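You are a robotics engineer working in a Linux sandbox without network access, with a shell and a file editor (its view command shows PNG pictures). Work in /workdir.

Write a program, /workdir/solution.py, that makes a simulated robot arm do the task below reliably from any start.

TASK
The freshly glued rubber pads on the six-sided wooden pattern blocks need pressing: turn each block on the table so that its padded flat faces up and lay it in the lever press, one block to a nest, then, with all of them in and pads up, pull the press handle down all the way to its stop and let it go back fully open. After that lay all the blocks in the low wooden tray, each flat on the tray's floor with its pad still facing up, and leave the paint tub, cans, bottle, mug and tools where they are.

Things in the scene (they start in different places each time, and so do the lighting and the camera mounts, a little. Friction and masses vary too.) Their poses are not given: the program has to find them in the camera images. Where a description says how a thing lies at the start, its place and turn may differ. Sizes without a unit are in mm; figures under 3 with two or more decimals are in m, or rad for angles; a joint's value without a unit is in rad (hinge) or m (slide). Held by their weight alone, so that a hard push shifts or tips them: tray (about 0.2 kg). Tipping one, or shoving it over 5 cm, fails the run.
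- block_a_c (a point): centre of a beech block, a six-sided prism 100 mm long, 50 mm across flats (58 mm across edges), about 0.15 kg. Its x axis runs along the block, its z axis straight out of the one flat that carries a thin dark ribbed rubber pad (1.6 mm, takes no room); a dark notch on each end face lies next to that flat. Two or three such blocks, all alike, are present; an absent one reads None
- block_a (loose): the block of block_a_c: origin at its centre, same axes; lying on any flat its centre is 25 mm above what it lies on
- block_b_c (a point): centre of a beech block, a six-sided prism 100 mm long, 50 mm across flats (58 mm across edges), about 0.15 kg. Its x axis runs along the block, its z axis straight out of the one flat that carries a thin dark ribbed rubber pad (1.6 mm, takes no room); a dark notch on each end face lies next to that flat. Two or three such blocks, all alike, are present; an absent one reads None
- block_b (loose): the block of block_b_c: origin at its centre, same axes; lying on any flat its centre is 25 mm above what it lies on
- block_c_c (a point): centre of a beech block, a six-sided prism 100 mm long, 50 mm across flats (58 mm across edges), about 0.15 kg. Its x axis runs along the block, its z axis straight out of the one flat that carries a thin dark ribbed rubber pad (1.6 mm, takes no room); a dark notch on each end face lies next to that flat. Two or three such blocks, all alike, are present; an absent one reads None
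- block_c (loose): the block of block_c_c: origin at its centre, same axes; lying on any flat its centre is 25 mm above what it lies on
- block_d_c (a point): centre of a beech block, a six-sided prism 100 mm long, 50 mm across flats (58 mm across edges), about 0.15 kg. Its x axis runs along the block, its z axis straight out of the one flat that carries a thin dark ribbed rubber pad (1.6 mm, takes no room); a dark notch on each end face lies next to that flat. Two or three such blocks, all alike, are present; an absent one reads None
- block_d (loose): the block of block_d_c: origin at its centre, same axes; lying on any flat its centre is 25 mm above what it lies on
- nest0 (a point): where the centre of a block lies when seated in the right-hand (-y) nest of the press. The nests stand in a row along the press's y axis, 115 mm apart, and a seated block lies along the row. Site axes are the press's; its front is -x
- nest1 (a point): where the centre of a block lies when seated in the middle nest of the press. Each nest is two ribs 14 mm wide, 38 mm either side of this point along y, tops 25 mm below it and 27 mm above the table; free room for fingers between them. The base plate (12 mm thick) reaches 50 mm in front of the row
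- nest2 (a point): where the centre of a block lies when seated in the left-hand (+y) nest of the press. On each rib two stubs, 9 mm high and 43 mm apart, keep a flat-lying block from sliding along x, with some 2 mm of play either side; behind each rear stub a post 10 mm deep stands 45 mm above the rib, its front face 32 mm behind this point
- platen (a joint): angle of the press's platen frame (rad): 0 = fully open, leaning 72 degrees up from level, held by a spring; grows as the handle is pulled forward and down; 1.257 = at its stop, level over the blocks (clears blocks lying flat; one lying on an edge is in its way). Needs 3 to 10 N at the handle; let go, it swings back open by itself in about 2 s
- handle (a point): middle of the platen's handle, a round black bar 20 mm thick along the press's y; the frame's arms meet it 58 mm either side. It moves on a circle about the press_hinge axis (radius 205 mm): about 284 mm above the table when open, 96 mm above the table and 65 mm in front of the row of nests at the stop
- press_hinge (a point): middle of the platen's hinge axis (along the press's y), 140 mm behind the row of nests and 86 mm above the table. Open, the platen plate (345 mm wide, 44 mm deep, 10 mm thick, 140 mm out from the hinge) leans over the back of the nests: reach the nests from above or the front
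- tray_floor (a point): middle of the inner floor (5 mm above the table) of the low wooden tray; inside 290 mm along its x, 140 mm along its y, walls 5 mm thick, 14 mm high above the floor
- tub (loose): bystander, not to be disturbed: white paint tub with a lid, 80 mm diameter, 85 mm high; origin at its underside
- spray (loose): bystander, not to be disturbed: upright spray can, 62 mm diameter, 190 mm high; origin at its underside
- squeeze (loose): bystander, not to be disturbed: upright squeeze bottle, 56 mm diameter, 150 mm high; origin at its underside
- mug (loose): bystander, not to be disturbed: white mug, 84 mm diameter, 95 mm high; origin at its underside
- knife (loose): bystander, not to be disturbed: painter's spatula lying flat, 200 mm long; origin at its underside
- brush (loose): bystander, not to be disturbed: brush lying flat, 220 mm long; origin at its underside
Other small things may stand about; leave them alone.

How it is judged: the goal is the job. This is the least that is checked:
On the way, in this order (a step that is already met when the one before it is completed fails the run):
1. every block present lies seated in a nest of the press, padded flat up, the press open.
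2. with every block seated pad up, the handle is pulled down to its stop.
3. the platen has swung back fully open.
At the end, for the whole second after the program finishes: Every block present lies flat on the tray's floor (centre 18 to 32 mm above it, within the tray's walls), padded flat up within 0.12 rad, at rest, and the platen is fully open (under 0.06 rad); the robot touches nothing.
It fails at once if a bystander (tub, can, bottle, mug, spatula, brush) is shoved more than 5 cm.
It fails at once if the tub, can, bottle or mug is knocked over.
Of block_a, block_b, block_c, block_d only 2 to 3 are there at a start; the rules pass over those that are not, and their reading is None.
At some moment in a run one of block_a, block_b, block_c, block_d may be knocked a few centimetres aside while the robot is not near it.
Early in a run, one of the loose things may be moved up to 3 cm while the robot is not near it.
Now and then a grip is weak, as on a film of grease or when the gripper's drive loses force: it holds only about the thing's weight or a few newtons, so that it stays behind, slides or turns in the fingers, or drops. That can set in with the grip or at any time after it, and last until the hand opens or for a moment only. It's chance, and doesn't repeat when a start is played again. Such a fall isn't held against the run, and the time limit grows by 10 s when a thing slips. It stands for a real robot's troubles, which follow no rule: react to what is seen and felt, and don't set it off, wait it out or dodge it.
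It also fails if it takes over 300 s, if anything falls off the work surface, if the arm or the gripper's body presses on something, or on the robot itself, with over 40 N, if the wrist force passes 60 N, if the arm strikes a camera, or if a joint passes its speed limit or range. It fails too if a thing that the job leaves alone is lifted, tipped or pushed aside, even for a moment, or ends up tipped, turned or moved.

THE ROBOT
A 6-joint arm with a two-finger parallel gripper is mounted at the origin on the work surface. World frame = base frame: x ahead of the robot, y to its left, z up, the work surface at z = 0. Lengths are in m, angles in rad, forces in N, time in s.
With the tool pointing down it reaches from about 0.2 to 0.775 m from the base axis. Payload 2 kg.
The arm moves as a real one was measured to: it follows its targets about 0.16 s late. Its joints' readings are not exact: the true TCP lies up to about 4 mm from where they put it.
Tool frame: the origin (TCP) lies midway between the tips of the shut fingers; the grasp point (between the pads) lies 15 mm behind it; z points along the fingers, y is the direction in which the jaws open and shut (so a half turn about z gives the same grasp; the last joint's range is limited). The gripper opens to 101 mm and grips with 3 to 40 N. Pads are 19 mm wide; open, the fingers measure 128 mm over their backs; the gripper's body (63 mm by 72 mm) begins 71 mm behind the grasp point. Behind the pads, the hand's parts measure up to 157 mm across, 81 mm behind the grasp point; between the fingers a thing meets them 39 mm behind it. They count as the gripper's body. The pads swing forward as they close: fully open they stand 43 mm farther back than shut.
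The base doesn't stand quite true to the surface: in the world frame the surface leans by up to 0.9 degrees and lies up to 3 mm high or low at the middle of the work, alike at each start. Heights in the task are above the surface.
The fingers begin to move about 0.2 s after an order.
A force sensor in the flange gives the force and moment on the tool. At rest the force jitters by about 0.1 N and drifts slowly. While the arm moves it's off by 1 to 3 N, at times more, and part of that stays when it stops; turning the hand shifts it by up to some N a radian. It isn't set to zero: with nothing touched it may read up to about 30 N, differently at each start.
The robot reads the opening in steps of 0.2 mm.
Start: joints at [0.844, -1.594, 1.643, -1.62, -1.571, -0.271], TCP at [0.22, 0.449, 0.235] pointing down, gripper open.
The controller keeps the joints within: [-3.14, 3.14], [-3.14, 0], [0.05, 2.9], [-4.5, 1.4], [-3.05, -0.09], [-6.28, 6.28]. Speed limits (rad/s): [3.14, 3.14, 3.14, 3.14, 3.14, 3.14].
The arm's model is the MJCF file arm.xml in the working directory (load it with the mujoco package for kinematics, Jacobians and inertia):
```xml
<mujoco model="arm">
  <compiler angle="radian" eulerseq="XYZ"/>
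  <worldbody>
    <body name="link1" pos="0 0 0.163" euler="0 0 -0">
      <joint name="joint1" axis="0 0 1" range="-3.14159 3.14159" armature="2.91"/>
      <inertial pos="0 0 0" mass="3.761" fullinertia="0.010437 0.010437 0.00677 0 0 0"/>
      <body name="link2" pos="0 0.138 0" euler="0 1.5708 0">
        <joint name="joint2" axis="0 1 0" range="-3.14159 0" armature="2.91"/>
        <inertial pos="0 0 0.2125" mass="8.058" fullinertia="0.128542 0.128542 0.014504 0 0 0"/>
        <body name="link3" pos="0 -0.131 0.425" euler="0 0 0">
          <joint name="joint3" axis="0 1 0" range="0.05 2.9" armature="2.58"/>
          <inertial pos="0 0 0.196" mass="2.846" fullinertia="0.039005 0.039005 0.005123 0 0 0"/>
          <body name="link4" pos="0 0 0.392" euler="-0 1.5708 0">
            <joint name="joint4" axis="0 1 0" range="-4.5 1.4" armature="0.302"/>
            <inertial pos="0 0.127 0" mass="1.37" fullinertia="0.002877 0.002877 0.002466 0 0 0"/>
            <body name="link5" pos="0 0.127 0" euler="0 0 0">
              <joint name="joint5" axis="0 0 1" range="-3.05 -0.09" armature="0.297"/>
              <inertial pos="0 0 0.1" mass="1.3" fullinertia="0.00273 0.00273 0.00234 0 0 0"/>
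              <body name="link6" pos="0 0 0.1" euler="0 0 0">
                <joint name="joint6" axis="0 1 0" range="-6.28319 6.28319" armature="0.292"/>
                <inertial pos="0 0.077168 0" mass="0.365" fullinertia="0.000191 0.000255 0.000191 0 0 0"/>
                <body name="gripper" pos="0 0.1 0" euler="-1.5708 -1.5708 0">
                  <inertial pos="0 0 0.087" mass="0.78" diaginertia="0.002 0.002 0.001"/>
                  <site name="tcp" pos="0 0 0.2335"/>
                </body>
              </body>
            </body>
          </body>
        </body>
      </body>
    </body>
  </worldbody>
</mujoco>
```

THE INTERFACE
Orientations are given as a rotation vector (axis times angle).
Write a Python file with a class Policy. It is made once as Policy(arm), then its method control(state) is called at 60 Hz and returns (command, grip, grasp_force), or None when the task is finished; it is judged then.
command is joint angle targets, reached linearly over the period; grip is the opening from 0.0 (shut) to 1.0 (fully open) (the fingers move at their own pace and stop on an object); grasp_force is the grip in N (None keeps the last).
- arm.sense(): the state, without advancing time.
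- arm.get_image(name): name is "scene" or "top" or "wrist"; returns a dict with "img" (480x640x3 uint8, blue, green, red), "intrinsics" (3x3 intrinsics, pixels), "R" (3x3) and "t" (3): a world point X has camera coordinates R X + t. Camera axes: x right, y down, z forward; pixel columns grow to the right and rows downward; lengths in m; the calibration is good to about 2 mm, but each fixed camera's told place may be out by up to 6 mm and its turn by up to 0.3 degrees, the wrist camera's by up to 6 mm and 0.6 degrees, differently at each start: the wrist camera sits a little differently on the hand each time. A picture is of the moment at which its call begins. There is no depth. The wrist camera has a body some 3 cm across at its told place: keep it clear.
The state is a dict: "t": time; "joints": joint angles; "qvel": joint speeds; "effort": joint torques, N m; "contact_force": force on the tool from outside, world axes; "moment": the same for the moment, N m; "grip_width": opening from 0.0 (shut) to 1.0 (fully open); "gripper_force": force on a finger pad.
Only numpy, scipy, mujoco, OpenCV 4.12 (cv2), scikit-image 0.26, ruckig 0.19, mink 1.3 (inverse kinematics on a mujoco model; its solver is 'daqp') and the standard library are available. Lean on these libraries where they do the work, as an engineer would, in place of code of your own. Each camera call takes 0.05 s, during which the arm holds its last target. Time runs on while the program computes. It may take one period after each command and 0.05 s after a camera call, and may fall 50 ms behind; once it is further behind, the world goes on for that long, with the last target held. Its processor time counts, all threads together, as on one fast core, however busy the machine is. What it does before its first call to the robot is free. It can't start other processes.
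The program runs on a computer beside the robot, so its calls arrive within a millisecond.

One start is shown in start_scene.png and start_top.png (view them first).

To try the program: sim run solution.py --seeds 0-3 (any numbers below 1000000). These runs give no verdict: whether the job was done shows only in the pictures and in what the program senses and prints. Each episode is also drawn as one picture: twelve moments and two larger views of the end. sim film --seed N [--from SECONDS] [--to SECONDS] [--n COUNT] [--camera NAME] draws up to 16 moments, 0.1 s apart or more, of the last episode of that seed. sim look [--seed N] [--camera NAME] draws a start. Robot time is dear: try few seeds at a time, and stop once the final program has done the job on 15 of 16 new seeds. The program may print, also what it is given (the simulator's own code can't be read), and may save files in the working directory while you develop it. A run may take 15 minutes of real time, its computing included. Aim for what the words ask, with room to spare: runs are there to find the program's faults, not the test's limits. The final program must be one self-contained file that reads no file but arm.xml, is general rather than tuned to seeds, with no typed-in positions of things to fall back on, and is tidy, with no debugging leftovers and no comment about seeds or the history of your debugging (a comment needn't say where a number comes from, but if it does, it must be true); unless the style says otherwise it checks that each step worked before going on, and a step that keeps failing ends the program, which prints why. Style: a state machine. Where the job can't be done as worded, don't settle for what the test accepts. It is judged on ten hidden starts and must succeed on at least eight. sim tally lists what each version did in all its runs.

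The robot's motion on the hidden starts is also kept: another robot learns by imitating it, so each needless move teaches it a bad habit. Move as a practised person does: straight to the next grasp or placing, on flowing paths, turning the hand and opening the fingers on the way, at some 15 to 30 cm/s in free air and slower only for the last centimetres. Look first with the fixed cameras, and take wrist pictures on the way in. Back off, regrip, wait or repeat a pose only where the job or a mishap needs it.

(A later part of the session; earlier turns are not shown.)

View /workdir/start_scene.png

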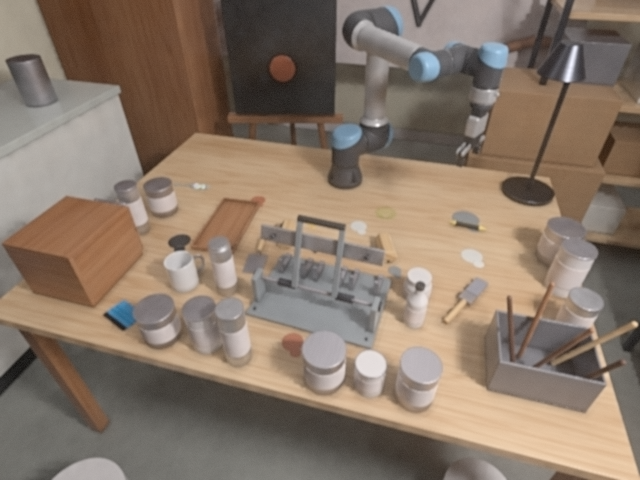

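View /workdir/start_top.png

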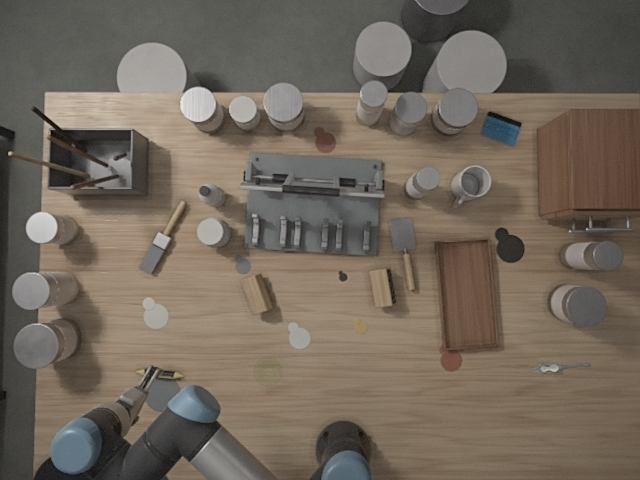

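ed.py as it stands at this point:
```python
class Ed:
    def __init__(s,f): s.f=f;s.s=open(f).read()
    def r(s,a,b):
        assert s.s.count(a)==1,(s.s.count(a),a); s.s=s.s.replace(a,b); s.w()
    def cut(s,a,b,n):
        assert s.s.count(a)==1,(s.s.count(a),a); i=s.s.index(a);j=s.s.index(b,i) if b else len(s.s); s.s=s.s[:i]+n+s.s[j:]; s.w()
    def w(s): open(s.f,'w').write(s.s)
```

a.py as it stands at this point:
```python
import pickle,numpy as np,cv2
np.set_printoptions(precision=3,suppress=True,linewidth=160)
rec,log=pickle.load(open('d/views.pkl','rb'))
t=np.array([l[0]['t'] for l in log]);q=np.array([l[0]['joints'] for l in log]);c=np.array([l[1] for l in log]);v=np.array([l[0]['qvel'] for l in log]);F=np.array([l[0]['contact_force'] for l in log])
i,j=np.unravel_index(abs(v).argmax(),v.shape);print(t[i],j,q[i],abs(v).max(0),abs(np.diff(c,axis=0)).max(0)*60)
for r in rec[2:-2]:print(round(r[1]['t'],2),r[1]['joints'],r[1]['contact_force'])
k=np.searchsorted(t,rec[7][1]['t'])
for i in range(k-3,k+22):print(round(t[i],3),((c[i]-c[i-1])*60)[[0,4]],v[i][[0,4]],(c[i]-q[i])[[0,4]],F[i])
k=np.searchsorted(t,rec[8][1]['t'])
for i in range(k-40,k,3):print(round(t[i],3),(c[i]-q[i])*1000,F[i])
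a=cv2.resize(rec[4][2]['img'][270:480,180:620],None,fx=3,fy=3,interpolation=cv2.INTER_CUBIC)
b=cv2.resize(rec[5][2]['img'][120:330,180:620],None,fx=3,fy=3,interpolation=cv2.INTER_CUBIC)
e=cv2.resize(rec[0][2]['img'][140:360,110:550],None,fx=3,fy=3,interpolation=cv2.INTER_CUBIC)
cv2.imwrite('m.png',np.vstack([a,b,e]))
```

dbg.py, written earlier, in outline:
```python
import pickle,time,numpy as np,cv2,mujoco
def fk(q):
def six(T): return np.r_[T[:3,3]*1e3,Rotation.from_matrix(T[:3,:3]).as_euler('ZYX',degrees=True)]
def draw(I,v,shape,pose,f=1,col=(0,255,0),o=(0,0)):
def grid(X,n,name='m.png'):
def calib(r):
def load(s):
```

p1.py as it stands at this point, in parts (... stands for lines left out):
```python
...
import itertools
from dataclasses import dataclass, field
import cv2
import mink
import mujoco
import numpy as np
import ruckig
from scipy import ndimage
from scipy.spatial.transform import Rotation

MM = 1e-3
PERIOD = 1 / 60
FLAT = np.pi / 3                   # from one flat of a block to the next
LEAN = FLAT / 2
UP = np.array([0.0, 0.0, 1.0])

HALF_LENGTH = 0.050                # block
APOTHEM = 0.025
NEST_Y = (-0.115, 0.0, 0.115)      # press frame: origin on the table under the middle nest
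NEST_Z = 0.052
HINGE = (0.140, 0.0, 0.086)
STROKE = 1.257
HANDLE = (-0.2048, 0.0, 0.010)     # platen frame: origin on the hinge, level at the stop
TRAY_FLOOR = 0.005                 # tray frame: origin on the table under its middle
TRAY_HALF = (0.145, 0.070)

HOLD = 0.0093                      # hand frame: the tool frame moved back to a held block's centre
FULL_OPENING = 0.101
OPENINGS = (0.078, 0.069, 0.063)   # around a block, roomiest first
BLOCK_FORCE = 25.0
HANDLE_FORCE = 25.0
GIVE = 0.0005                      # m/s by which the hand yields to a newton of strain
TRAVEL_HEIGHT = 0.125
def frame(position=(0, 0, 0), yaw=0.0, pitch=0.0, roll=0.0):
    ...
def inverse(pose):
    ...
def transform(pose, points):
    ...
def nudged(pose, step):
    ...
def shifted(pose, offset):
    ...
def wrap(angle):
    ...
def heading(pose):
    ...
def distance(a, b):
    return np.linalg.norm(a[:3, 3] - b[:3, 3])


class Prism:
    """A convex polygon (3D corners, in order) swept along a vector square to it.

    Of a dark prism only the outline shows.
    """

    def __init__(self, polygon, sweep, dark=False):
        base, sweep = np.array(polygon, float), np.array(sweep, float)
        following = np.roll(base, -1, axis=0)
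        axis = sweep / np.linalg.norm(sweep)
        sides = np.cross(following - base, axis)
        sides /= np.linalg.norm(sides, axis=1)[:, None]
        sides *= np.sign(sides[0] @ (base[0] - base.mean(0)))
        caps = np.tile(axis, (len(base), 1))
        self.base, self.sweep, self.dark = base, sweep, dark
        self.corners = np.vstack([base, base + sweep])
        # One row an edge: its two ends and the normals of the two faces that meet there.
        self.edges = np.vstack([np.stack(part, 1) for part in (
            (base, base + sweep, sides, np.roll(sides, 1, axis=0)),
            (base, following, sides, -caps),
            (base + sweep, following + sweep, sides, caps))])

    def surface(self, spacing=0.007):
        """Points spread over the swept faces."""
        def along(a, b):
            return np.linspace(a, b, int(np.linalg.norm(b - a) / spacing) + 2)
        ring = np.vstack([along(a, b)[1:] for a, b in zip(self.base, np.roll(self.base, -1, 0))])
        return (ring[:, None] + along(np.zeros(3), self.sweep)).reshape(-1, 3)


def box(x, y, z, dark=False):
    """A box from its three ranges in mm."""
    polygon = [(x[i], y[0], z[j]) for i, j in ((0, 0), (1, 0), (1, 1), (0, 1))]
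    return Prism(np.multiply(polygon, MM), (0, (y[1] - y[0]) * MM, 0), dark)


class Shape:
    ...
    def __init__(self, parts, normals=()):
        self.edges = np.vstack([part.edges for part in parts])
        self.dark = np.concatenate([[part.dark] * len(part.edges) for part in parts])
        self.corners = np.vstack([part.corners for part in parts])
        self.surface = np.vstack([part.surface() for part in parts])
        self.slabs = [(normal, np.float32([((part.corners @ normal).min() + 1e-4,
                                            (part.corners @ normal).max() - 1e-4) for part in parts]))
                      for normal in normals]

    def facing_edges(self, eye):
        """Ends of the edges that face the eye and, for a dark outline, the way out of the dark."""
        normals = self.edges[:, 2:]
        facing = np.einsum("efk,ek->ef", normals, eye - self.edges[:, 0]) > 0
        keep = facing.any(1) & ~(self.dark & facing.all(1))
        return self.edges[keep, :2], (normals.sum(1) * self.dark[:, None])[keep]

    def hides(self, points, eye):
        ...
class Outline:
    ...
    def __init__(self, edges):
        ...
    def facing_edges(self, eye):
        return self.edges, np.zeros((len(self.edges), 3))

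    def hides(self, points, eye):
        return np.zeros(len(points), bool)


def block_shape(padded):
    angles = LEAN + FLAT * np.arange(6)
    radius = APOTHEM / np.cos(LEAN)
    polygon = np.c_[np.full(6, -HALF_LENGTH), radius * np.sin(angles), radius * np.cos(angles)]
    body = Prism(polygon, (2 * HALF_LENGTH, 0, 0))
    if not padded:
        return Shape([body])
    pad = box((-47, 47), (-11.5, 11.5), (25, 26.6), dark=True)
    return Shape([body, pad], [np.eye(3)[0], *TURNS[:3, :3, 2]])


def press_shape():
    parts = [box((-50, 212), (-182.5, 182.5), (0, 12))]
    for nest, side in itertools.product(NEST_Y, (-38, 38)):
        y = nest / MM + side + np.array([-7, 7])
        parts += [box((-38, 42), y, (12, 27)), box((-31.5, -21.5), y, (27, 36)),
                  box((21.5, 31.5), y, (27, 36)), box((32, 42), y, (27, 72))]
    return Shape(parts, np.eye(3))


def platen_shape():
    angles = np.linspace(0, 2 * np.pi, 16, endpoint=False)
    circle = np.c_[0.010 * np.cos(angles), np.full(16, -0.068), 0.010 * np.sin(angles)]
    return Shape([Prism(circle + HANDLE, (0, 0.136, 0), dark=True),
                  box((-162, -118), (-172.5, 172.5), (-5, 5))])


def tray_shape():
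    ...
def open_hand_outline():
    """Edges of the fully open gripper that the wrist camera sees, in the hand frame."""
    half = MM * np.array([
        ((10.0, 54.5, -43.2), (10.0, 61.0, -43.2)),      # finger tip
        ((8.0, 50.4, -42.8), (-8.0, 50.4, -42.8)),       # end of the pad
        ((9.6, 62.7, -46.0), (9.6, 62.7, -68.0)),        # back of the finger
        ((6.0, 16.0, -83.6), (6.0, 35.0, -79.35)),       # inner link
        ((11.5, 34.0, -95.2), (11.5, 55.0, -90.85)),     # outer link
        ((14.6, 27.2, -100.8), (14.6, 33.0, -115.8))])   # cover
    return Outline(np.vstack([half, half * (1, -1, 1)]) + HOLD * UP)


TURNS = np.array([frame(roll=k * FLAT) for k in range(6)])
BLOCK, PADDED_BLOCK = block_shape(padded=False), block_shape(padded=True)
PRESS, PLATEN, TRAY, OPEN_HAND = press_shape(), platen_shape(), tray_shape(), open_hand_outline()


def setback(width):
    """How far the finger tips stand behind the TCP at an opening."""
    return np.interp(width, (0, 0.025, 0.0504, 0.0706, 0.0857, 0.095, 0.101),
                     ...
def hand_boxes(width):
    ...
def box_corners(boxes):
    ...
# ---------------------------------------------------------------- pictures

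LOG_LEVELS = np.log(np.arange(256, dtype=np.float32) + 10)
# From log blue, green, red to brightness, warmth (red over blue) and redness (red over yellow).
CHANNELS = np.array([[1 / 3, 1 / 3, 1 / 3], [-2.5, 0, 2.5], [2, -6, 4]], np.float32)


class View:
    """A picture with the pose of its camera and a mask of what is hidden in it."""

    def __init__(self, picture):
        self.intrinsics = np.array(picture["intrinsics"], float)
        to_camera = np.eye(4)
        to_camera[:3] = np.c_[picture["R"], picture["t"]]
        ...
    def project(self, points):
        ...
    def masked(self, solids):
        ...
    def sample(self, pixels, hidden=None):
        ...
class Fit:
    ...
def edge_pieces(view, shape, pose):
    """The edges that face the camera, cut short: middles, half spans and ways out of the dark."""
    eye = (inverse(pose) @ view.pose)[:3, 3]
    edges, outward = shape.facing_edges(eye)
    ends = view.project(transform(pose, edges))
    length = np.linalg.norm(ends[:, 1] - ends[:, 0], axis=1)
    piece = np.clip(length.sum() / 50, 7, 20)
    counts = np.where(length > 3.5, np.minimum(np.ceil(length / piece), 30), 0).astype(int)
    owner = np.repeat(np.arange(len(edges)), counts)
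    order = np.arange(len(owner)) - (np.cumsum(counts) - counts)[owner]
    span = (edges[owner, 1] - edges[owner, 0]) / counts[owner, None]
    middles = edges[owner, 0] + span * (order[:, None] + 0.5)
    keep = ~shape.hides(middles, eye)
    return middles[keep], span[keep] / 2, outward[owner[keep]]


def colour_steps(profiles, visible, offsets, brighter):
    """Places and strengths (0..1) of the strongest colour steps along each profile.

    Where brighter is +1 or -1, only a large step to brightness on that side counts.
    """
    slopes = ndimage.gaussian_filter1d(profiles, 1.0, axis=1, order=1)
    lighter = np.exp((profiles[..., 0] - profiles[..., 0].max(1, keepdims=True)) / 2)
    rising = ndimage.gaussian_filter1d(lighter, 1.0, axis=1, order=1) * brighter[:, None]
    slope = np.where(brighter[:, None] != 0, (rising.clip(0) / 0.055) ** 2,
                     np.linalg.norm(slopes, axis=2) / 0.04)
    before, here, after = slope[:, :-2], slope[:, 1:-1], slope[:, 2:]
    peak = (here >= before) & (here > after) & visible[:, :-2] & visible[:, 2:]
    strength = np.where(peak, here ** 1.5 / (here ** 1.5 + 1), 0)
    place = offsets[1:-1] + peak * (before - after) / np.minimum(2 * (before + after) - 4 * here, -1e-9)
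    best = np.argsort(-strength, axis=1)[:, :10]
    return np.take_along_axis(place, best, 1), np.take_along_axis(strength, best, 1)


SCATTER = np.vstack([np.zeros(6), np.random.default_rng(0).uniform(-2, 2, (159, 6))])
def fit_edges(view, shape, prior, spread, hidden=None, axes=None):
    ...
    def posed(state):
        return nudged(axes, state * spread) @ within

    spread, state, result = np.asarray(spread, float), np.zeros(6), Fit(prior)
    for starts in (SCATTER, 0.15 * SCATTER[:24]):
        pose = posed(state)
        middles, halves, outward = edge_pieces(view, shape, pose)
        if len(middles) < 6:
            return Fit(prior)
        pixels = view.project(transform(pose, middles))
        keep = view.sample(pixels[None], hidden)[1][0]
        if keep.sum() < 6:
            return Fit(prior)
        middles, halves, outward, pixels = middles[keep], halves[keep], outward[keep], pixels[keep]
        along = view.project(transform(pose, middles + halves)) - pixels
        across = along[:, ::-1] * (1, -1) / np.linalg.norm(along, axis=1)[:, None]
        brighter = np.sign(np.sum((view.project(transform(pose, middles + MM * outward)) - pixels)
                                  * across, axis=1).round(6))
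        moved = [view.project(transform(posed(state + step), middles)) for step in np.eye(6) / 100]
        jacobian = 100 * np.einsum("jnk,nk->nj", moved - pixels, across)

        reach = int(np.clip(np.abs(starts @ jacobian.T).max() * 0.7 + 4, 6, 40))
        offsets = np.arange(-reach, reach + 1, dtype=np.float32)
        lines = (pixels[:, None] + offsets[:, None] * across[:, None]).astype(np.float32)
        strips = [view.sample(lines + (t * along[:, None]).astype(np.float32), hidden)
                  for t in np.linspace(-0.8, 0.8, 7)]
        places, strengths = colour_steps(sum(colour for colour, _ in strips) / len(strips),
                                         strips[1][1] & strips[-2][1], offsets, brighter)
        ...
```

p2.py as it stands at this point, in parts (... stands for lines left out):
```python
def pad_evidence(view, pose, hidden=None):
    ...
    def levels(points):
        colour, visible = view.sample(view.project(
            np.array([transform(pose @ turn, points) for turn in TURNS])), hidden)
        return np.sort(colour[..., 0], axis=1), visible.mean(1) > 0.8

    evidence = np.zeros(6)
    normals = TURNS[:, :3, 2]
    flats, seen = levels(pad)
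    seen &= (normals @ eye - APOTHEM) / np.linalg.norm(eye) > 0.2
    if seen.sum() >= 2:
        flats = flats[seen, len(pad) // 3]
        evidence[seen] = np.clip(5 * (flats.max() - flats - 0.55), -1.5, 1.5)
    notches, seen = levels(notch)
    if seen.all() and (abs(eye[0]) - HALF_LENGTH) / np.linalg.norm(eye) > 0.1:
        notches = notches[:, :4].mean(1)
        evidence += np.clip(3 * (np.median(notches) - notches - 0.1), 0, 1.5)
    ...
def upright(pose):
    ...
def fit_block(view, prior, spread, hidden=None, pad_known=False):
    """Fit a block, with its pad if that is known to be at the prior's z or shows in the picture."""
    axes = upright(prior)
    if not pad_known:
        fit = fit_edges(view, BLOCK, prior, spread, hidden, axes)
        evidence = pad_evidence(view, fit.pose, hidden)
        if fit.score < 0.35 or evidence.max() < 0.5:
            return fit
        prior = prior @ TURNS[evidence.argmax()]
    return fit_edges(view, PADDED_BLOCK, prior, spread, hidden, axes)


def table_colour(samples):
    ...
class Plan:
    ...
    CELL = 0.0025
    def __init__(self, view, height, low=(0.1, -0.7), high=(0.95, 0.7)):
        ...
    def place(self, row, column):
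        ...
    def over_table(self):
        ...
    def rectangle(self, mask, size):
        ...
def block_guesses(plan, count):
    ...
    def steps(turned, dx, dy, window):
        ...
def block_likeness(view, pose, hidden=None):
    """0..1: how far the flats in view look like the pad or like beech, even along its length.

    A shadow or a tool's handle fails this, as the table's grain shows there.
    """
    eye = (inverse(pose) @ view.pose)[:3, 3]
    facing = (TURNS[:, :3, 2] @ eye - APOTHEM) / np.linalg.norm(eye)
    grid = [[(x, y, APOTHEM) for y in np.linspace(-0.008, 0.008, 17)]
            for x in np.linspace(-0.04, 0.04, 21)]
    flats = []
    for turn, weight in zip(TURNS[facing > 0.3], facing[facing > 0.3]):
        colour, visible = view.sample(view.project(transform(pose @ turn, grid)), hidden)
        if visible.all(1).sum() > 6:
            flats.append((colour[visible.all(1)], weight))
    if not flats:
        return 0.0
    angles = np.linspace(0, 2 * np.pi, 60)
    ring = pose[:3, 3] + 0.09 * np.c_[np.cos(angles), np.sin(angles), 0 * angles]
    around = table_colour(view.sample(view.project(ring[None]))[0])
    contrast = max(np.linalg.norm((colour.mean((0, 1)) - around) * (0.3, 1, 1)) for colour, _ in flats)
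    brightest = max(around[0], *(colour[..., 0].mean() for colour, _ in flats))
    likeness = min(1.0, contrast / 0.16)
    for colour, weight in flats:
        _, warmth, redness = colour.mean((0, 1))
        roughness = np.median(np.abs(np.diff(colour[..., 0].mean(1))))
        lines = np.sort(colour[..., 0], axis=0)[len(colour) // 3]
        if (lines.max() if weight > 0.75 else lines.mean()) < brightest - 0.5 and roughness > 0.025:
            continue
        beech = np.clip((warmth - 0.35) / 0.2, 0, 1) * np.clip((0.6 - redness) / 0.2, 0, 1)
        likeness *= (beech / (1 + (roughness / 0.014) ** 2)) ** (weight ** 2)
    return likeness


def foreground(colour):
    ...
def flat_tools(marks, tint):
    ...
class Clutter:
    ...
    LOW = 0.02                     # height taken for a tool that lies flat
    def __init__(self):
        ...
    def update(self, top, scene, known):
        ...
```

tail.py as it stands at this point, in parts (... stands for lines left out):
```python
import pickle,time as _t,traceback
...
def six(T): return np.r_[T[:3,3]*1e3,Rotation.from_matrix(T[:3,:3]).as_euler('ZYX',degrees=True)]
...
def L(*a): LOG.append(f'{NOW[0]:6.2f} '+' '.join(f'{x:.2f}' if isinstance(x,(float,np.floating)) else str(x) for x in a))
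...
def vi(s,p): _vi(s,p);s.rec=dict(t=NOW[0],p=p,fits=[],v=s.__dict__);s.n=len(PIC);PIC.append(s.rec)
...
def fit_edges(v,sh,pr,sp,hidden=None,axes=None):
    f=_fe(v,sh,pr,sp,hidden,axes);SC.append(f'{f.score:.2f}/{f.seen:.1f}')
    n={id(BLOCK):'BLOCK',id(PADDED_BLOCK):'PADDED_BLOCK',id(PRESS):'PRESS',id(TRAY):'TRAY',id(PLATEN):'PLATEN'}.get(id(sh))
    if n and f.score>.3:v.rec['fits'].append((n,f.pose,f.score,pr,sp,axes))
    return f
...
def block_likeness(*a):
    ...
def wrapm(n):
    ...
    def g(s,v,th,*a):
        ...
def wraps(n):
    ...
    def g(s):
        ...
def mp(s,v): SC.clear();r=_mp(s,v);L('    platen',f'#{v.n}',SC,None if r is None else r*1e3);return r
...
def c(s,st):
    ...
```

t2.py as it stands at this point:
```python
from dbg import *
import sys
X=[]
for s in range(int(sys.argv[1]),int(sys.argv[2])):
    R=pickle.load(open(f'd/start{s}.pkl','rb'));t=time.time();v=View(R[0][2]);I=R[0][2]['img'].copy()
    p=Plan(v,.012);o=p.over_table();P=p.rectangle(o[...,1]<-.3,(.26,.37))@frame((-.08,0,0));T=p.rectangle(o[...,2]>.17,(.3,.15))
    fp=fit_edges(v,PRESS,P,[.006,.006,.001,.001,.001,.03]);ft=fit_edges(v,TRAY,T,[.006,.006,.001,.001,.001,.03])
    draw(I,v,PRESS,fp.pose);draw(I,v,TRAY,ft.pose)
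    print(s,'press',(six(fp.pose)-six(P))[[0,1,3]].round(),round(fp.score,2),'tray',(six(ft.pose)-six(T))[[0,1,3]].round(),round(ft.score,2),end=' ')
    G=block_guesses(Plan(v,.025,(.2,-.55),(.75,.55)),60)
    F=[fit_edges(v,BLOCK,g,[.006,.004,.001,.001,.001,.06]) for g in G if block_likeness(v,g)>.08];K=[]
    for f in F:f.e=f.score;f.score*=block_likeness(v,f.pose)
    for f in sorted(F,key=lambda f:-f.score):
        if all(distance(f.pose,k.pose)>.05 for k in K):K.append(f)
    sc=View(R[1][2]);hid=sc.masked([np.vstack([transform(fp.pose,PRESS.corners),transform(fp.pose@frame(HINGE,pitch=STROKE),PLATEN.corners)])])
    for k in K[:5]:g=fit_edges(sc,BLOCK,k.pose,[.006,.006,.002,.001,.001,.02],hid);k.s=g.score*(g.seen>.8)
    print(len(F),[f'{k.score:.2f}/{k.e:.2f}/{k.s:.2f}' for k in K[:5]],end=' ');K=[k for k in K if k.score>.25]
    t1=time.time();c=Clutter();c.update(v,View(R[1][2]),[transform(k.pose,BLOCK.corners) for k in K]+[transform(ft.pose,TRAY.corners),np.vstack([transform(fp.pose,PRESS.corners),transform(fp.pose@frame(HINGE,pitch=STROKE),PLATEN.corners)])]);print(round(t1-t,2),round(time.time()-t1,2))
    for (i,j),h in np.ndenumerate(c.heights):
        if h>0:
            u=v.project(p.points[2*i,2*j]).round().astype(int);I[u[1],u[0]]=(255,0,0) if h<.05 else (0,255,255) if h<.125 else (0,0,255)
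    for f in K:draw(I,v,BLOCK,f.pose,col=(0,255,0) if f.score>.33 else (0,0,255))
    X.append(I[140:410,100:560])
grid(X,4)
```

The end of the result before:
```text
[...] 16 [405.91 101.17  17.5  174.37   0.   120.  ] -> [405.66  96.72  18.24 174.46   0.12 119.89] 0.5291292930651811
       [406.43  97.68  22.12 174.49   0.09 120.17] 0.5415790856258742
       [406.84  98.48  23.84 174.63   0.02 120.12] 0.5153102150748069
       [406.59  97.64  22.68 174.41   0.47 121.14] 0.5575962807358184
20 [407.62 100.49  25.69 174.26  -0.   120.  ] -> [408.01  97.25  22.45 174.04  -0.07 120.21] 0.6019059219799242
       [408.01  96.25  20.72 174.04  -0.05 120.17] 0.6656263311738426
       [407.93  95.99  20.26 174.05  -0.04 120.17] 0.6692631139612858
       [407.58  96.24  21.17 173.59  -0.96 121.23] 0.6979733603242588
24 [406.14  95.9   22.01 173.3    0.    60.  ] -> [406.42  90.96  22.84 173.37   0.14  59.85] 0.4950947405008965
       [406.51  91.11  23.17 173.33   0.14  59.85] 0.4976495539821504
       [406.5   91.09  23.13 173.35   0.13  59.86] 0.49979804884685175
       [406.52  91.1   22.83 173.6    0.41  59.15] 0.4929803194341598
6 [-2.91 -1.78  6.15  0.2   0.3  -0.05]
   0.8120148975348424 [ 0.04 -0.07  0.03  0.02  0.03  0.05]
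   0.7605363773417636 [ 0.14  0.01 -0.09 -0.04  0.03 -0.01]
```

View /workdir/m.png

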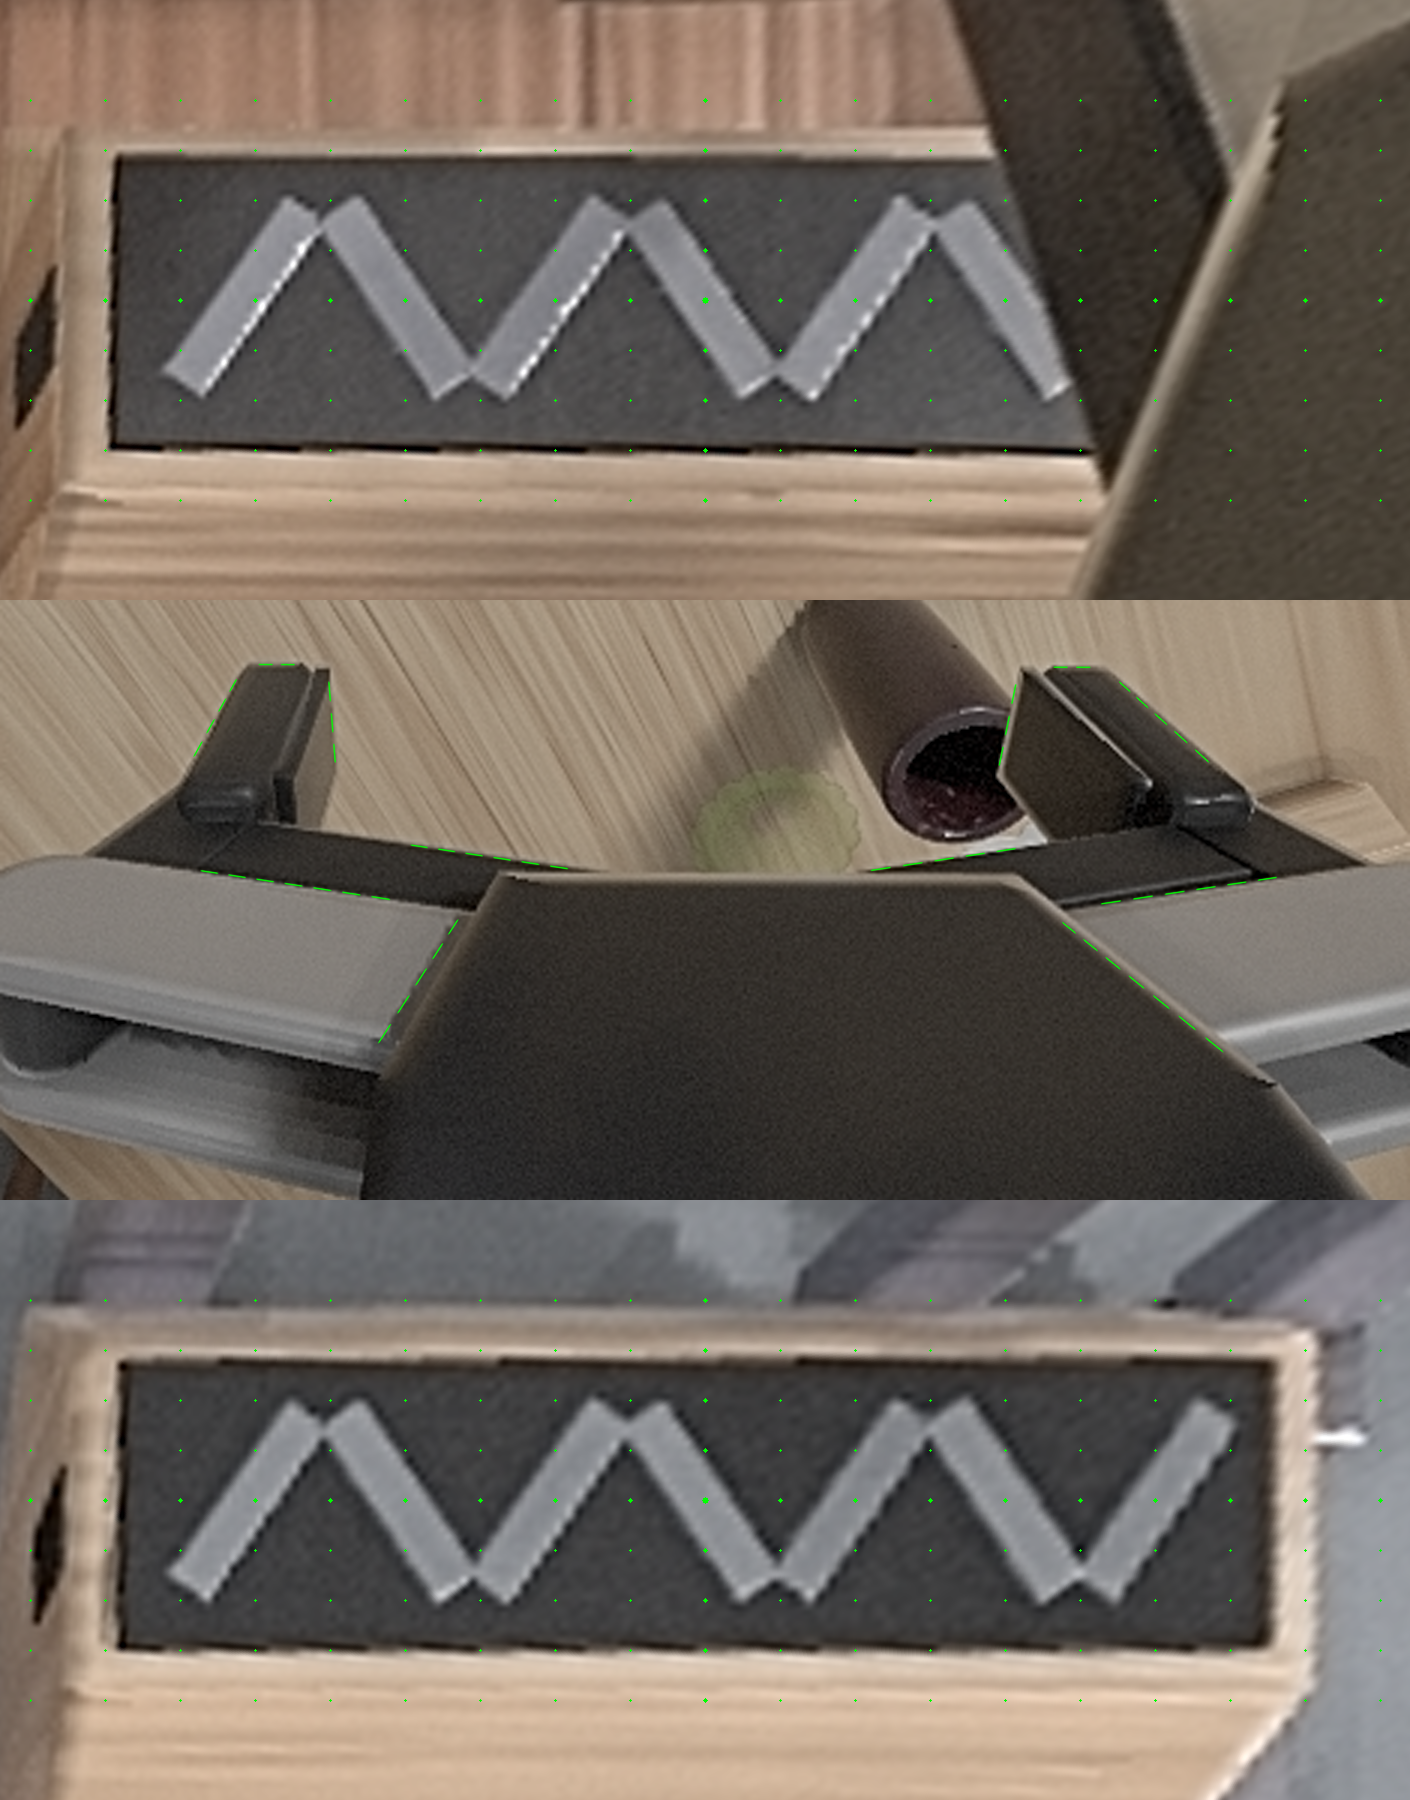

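```bash
cd /workdir; python3 - <<'E'
from ed import Ed
e=Ed('p1.py')
e.r("    Of a dark prism only the outline shows.\n","    Of a prism with a tone, DARK or LIGHT, only the outline shows.\n")
e.r("sweep, dark=False","sweep, tone=0");e.r("self.dark = base, sweep, dark","self.tone = base, sweep, tone")
e.r("z, dark=False","z, tone=0");e.r("MM, 0), dark)","MM, 0), tone)")
e.r("self.dark = np.concatenate([[part.dark]","self.tones = np.concatenate([[part.tone]")
e.r("~(self.dark & facing.all(1))","~((self.tones != 0) & facing.all(1))");e.r("self.dark[:, None]","self.tones[:, None]")
e.r("for a dark outline, the way out of the dark","for an outline, the way to its lighter side");e.r("ways out of the dark","lighter sides")
e.r("UP = np.array([0.0, 0.0, 1.0])\n","UP = np.array([0.0, 0.0, 1.0])\nDARK, LIGHT = 1, -1\n")
e.r("def block_shape(padded):","def block_shapes():\n    \"\"\"The block bare, with its pad, and with the pad's ribs and the notches as well.\"\"\"")
e.cut("    if not padded:","def press_shape",'''    pad = box((-46.3, 46.3), (-11.5, 11.5), (25, 26.6), DARK)
    rib = MM * np.array([(-8.4, -1.95, 0), (8.4, -1.95, 0), (8.4, 1.95, 0), (-8.4, 1.95, 0)])
    ribs = [Prism(transform(frame((0.0121 * k, 0, 0.0266), 0.98 * (-1) ** k), rib), 0.0003 * UP, LIGHT)
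            for k in range(-3, 4)]
    notches = [box(x, (-5, 5), (11, 21), DARK) for x in ((-50.4, -50), (50, 50.4))]
    normals = [np.eye(3)[0], *TURNS[:3, :3, 2]]
    return Shape([body]), Shape([body, pad], normals), Shape([body, pad] + ribs + notches, normals)


''')
e.r("dark=True),\n","DARK),\n")
e.r("BLOCK, PADDED_BLOCK = block_shape(padded=False), block_shape(padded=True)","BLOCK, PADDED_BLOCK, DETAILED_BLOCK = block_shapes()")
e.r("    lighter = np.exp((profiles[..., 0] - profiles[..., 0].max(1, keepdims=True)) / 2)","    levels = lightness(profiles)\n    lighter = np.exp((levels - ndimage.maximum_filter1d(levels, 9, axis=1).mean(1, keepdims=True)) / 2)")
e.r("class View:",'''def lightness(colour):
    """Brightness with a bonus for warmth, so that wood stands out even from a glaring pad."""
    return colour[..., 0] + colour[..., 1].clip(0, 0.6)


class View:''')
e.r("    slopes = ndimage.gaussian_filter1d(profiles, 1.0, axis=1, order=1)\n","    slopes = sum(ndimage.gaussian_filter1d(profiles, blur, axis=1, order=1) * blur / 2 for blur in (1, 2))\n")
e.r("""        places, strengths = colour_steps(sum(colour for colour, _ in strips) / len(strips),
""","""        colours = np.array([colour for colour, _ in strips])
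        grain = GR * colours[..., 0].std(0).clip(0, 0.05)
        places, strengths = colour_steps(np.dstack([colours.mean(0), grain]),
""")
e.r("DARK, LIGHT = 1, -1\n","DARK, LIGHT = 1, -1\nGR = 4\n")
e.r("HOLD = 0.0093","HOLD = 0.0083")
e.cut("        ((14.6, 27.2","    return Outline",'''        ((7.0, 65.5, -77.5), (7.0, 68.5, -82.5))])       # finger's heel
''')
e=Ed('p2.py')
e.r("return np.sort(colour[..., 0], axis=1)","return np.sort(lightness(colour), axis=1)")
e.r("flats.max() - flats - 0.55","flats.max() - flats - 0.65")
e.r("3 * (np.median(notches) - notches - 0.1)","3 * (np.median(notches) - notches - 0.15)")
e.r("    return fit_edges(view, PADDED_BLOCK, prior, spread, hidden, axes)","    shape = DETAILED_BLOCK if distance(prior, view.pose) < 0.55 else PADDED_BLOCK\n    return fit_edges(view, shape, prior, spread, hidden, axes)")
e.cut("    brightest = max(around","    return likeness",'''    lightest = max(lightness(around), *(lightness(colour).mean() for colour, _ in flats))
    likeness, pads = min(1.0, contrast / 0.16), 0
    for colour, weight in flats:
        wood = (colour[..., 1] > 0.3) & (lightness(colour) > lightest - 0.85)
        roughness = np.median(np.abs(np.diff(colour[..., 0].mean(1))))
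        if wood.mean() < (0.4 if weight > 0.75 else 0.75) and roughness > 0.025:
            pads += 1
        else:
            beech = (colour[..., 1] > 0.3).mean() * np.clip((0.5 - colour[..., 2].mean()) / 0.15, 0, 1)
            likeness *= (beech / (1 + (roughness / 0.014) ** 2)) ** (weight ** 2)
''')
e.r("    return likeness\n","    return likeness * (pads < 2)\n")
e=Ed('p3.py');e.s=e.s.replace("PADDED_BLOCK","DETAILED_BLOCK");e.w()
e=Ed('tail.py');e.r("id(BLOCK):'BLOCK',","id(BLOCK):'BLOCK',id(DETAILED_BLOCK):'DETAILED_BLOCK',")
E
cat >> cal.py <<'E'
for xp in (6,7,8):print('heel',xp,[bp(u,xp)[1:] for u in((201,342.3),(183,356.5),(571,345.3),(596,359.5))])
print('round',[bp(u,11.5)[1:] for u in((160,362.5),(150,366),(140,373),(133.5,381),(131.3,388))])
print('top',[bp(u,14.6)[1:] for u in((372,369.6),(405,369.8))])
E
python3 cal.py | tail -5
```

```text
heel 6 [array([-66.32, -72.52]), array([-70.04, -79.88]), array([ 66.7 , -73.48]), array([ 70.28, -80.62])]
heel 7 [array([-65.78, -73.75]), array([-69.46, -81.01]), array([ 65.6 , -74.69]), array([ 69.14, -81.74])]
heel 8 [array([-65.24, -74.97]), array([-68.87, -82.14]), array([ 64.51, -75.9 ]), array([ 68.  , -82.87])]
round [array([-72.99, -88.81]), array([-75.4 , -90.32]), array([-77.04, -93.21]), array([-77.37, -96.34]), array([-76.66, -98.92])]
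top [array([ -7.87, -94.77]), array([  1.73, -94.8 ])]
```

```bash
cd /workdir; python3 - <<'E'
from ed import Ed
e=Ed('p1.py')
e.r("        ((7.0, 65.5, -77.5), (7.0, 68.5, -82.5))])       # finger's heel","        ((7.0, 65.7, -74.2), (7.0, 69.3, -81.4))])       # heel of the finger")
E
cat > t7.py <<'E'
from dbg import *
import dbg,sys
dbg.GR=float(sys.argv[1])
rng=np.random.default_rng(0);A=[]
for s,ks in((5,(3,4,9,11,12,15,16,19,20,23,24,28,29,32,53)),(4,(3,4,7,8,52)),(6,(3,4,12,15,16,19,20,72,77))):
    TR,P=load(s)
    for k in ks:
        p=P[k];v=view(p);F=[f for f in p['fits'] if 'BLOCK' in f[0]]
        if not F or v.pose[2,3]>.8:continue
        pr=levelled(F[0][1]);R=[];t=time.time()
        for i in range(8):R.append(fit_block(v,shifted(pr,rng.normal(size=3)*.0025),(.004,.004,.004,.01,.01,.04),None,True))
        S=np.array([six(f.pose)[:4] for f in R]);A.append(S.std(0))
        if len(sys.argv)>2:print(s,k,six(pr)[[0,1,2,5]].round(),np.median(S,0),S.std(0),round(np.mean([f.score for f in R]),2),round(R[0].seen,1),'L%.2f'%block_likeness(v,R[0].pose),pad_evidence(v,R[0].pose).round(1),round((time.time()-t)*125))
print(np.mean(A,0))
E
export OMP_NUM_THREADS=1; python3 t7.py 0;python3 t7.py 2; python3 t7.py 7; python3 t7.py 4 v; sed -i 's/fit_edges(v,BLOCK,g,/fit_block(v,g,/' t2.py; python3 t2.py 0 20 | cut -d"'" -f2-
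```

View /workdir/m.png

```text
[0.26 0.29 0.76 0.13]
[0.25 0.3  0.75 0.15]
[0.23 0.27 0.73 0.13]
5 3 [410. 406.  23.  60.] [410.51 406.78  26.11 163.92] [0.21 0.28 0.92 0.12] 0.61 1.0 L0.99 [ 1.5  0.   0.   0.   0.  -1.5] 6
5 4 [405. 403.  23.  60.] [408.91 407.51  31.68 163.42] [0.07 0.06 0.12 0.04] 0.57 0.9 L0.96 [ 3.   0.   0.   0.   0.  -1.5] 5
5 9 [614. 150.  54.   0.] [612.49 149.28  57.1   87.88] [0.03 0.02 0.06 0.01] 0.74 0.6 L0.74 [1.5 0.  0.  0.1 0.  0. ] 5
5 11 [408. 105.  25. -60.] [409.33 105.1   29.33 174.74] [0.43 0.07 1.28 0.06] 0.29 0.8 L0.93 [-0.6  0.  -1.5  0.   1.5  0. ] 5
5 12 [408. 103.  24. 180.] [407.62 102.7   23.14 174.85] [0.09 0.21 0.32 0.08] 0.41 0.9 L0.48 [ 1.5  0.   0.  -1.5 -1.5  0. ] 4
5 15 [407. 100.  22. 120.] [405.92 100.7   19.04 174.48] [0.07 0.09 0.32 0.03] 0.6 0.6 L0.74 [1.5 0.  0.  0.  0.  0. ] 4
5 16 [406.  97.  18. 120.] [406.4   97.55  21.99 174.6 ] [0.18 0.23 1.02 0.1 ] 0.51 0.7 L0.75 [1.5 0.  0.  0.  0.  0. ] 5
5 19 [408. 100.  26. 120.] [407.23 100.13  24.59 174.33] [0.22 0.17 1.02 0.05] 0.5 0.9 L0.87 [ 1.5  0.   0.  -1.2 -1.5 -1.5] 5
5 20 [408.  97.  22. 120.] [407.9   95.88  20.18 174.03] [1.39 0.17 0.15 0.03] 0.64 1.0 L0.89 [ 0.   0.   0.   0.  -1.5 -1.5] 5
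5 23 [406.  96.  22.  60.] [406.14  95.75  22.16 173.42] [0.01 0.04 0.08 0.02] 0.63 0.6 L0.65 [1.5 0.  0.  0.  0.  0. ] 6
5 24 [406.  91.  23.  60.] [406.83  92.17  25.77 174.25] [0.07 0.26 0.27 0.24] 0.53 0.6 L0.95 [1.5 0.  0.  0.  0.  0. ] 6
5 28 [407.  87.  21.  60.] [406.59  88.35  22.7  173.48] [0.11 0.23 0.4  0.06] 0.57 1.0 L0.98 [ 1.5  0.   0.   0.   0.  -1.5] 6
5 29 [406.  86.  21.  60.] [406.59  89.04  26.22 173.21] [0.04 0.04 0.11 0.02] 0.58 0.9 L0.99 [ 3.   0.   0.   0.   0.  -1.5] 6
5 32 [406.  87.  23.  60.] [406.56  89.12  26.02 173.2 ] [0.08 0.06 0.18 0.03] 0.54 0.9 L0.96 [ 3.   0.   0.   0.   0.  -1.5] 6
5 53 [614. 150.  55.   0.] [613.51 148.99  57.5   87.69] [0.11 0.08 0.24 0.08] 0.66 0.8 L0.81 [1.5 0.  0.  0.1 0.  0. ] 5
4 3 [ 448.  223.   26. -120.] [448.41 223.94  27.3    0.56] [0.08 0.29 0.44 0.05] 0.58 1.0 L0.93 [ 0.  -1.5 -1.5  0.   0.   0. ] 5
4 4 [ 448.  224.   26. -120.] [447.79 224.07  27.55   0.5 ] [0.27 0.96 2.01 0.11] 0.57 0.9 L0.21 [ 1.5 -1.5 -1.5  0.   0.   0. ] 6
4 7 [448. 247.  26. -60.] [448.32 245.61  27.74   0.43] [0.15 0.49 0.72 0.11] 0.59 0.6 L0.54 [1.5 0.  0.  0.  0.  0. ] 6
4 8 [449. 244.  27. -60.] [448.95 244.36  29.92   0.64] [0.06 0.14 0.26 0.03] 0.62 0.6 L0.80 [1.5 0.  0.  0.  0.  0. ] 7
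4 52 [ 404. -317.   25.    0.] [ 403.45 -317.76   25.33   87.77] [0.29 0.19 0.93 0.6 ] 0.49 0.6 L0.68 [1.5 0.  0.  0.3 0.  0. ] 6
6 3 [406. 241.  23. -60.] [404.59 244.32  26.93  17.45] [0.16 0.33 0.47 0.18] 0.59 1.0 L0.88 [ 1.5 -1.5  0.   0.   0.   0. ] 6
6 4 [404. 242.  24. -60.] [403.44 245.89  29.34  17.27] [0.01 0.04 0.05 0.03] 0.64 0.9 L0.88 [ 3.  -1.5  0.   0.   0.   0. ] 7
6 12 [422. 126.  26. 180.] [422.08 126.09  25.36  13.05] [0.78 0.81 4.52 0.11] 0.59 0.9 L0.88 [ 1.5  0.   0.  -1.5 -0.7  0. ] 6
6 15 [422. 127.  28. 120.] [422.12 126.88  27.96  12.7 ] [0.05 0.05 0.06 0.03] 0.65 0.7 L0.07 [1.5 0.1 0.  0.  0.  0. ] 5
6 16 [422. 127.  27. 120.] [421.43 127.04  27.07  13.66] [0.05 0.04 0.28 0.18] 0.59 0.7 L0.08 [1.5 0.1 0.  0.  0.  0. ] 5
6 19 [421. 128.  29.  60.] [421.19 127.78  29.12  12.87] [0.05 0.34 0.41 0.09] 0.63 0.7 L0.10 [1.5 0.  0.  0.  0.  0. ] 5
6 20 [421. 127.  27.  60.] [421.01 127.31  27.55  13.62] [0.02 0.01 0.06 0.01] 0.62 0.7 L0.09 [1.5 0.  0.  0.  0.  0. ] 6
6 72 [600. 170.  54.   0.] [599.91 169.33  56.18 -90.76] [0.03 0.02 0.1  0.01] 0.61 0.9 L0.92 [ 3.  -1.5  0.   0.2  0.   0. ] 6
6 77 [ 355. -333.   25.    0.] [ 354.91 -340.5    24.62  -95.84] [2.73 2.18 5.06 0.29] 0.51 0.6 L0.87 [0. 0. 0. 0. 0. 0.] 6
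[0.27 0.27 0.75 0.1 ]
0.61/0.63/0.00', '0.40/0.57/0.64', '0.23/0.24/0.13', '0.21/0.51/0.00', '0.18/0.25/0.21'] 0.84 0.06
0.60/0.64/0.48', '0.60/0.63/0.00', '0.28/0.36/0.20', '0.25/0.29/0.28', '0.25/0.30/0.25'] 0.83 0.05
0.61/0.64/0.58', '0.60/0.67/0.45', '0.54/0.63/0.00', '0.27/0.29/0.29', '0.18/0.29/0.23'] 0.87 0.06
0.46/0.63/0.54', '0.34/0.73/0.56', '0.26/0.33/0.32', '0.20/0.30/0.24', '0.20/0.37/0.00'] 0.92 0.05
0.62/0.71/0.65', '0.53/0.73/0.58', '0.51/0.59/0.60', '0.24/0.42/0.31', '0.18/0.39/0.00'] 0.81 0.05
0.60/0.70/0.60', '0.47/0.59/0.00', '0.22/0.37/0.00', '0.19/0.55/0.32', '0.17/0.28/0.28'] 0.75 0.05
0.50/0.57/0.43', '0.48/0.60/0.00', '0.31/0.73/0.60', '0.17/0.27/0.31', '0.15/0.32/0.00'] 0.76 0.05
0.58/0.66/0.00', '0.43/0.56/0.00', '0.16/0.35/0.00', '0.15/0.35/0.21', '0.14/0.29/0.23'] 0.79 0.06
0.66/0.68/0.60', '0.66/0.75/0.00', '0.26/0.41/0.23', '0.22/0.44/0.00', '0.18/0.23/0.08'] 0.88 0.05
0.62/0.69/0.00', '0.58/0.84/0.58', '0.23/0.30/0.00', '0.22/0.28/0.00', '0.19/0.31/0.00'] 0.77 0.05
0.55/0.73/0.00', '0.44/0.53/0.00', '0.41/0.58/0.58', '0.16/0.29/0.00', '0.16/0.26/0.20'] 0.8 0.05
0.71/0.77/0.00', '0.53/0.63/0.62', '0.23/0.36/0.00', '0.23/0.32/0.30', '0.22/0.25/0.22'] 0.81 0.05
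0.79/0.83/0.00', '0.46/0.57/0.54', '0.28/0.45/0.32', '0.25/0.29/0.15', '0.21/0.38/0.31'] 0.77 0.05
0.65/0.72/0.00', '0.41/0.52/0.54', '0.18/0.40/0.00', '0.17/0.27/0.23', '0.16/0.29/0.23'] 0.85 0.05
0.60/0.76/0.00', '0.45/0.58/0.00', '0.44/0.56/0.45', '0.17/0.34/0.22', '0.16/0.38/0.00'] 0.78 0.06
0.54/0.60/0.00', '0.54/0.60/0.00', '0.50/0.53/0.48', '0.18/0.26/0.21', '0.16/0.23/0.00'] 0.8 0.05
0.65/0.78/0.59', '0.49/0.67/0.00', '0.35/0.54/0.41', '0.24/0.30/0.00', '0.20/0.35/0.00'] 0.77 0.05
0.53/0.63/0.53', '0.52/0.57/0.00', '0.47/0.75/0.62', '0.24/0.30/0.00', '0.17/0.27/0.27'] 0.82 0.06
0.61/0.69/0.00', '0.44/0.62/0.54', '0.38/0.54/0.00', '0.21/0.27/0.00', '0.18/0.35/0.27'] 0.78 0.05
0.58/0.81/0.00', '0.54/0.58/0.67', '0.27/0.31/0.26', '0.21/0.28/0.25', '0.21/0.22/0.00'] 0.91 0.05
```

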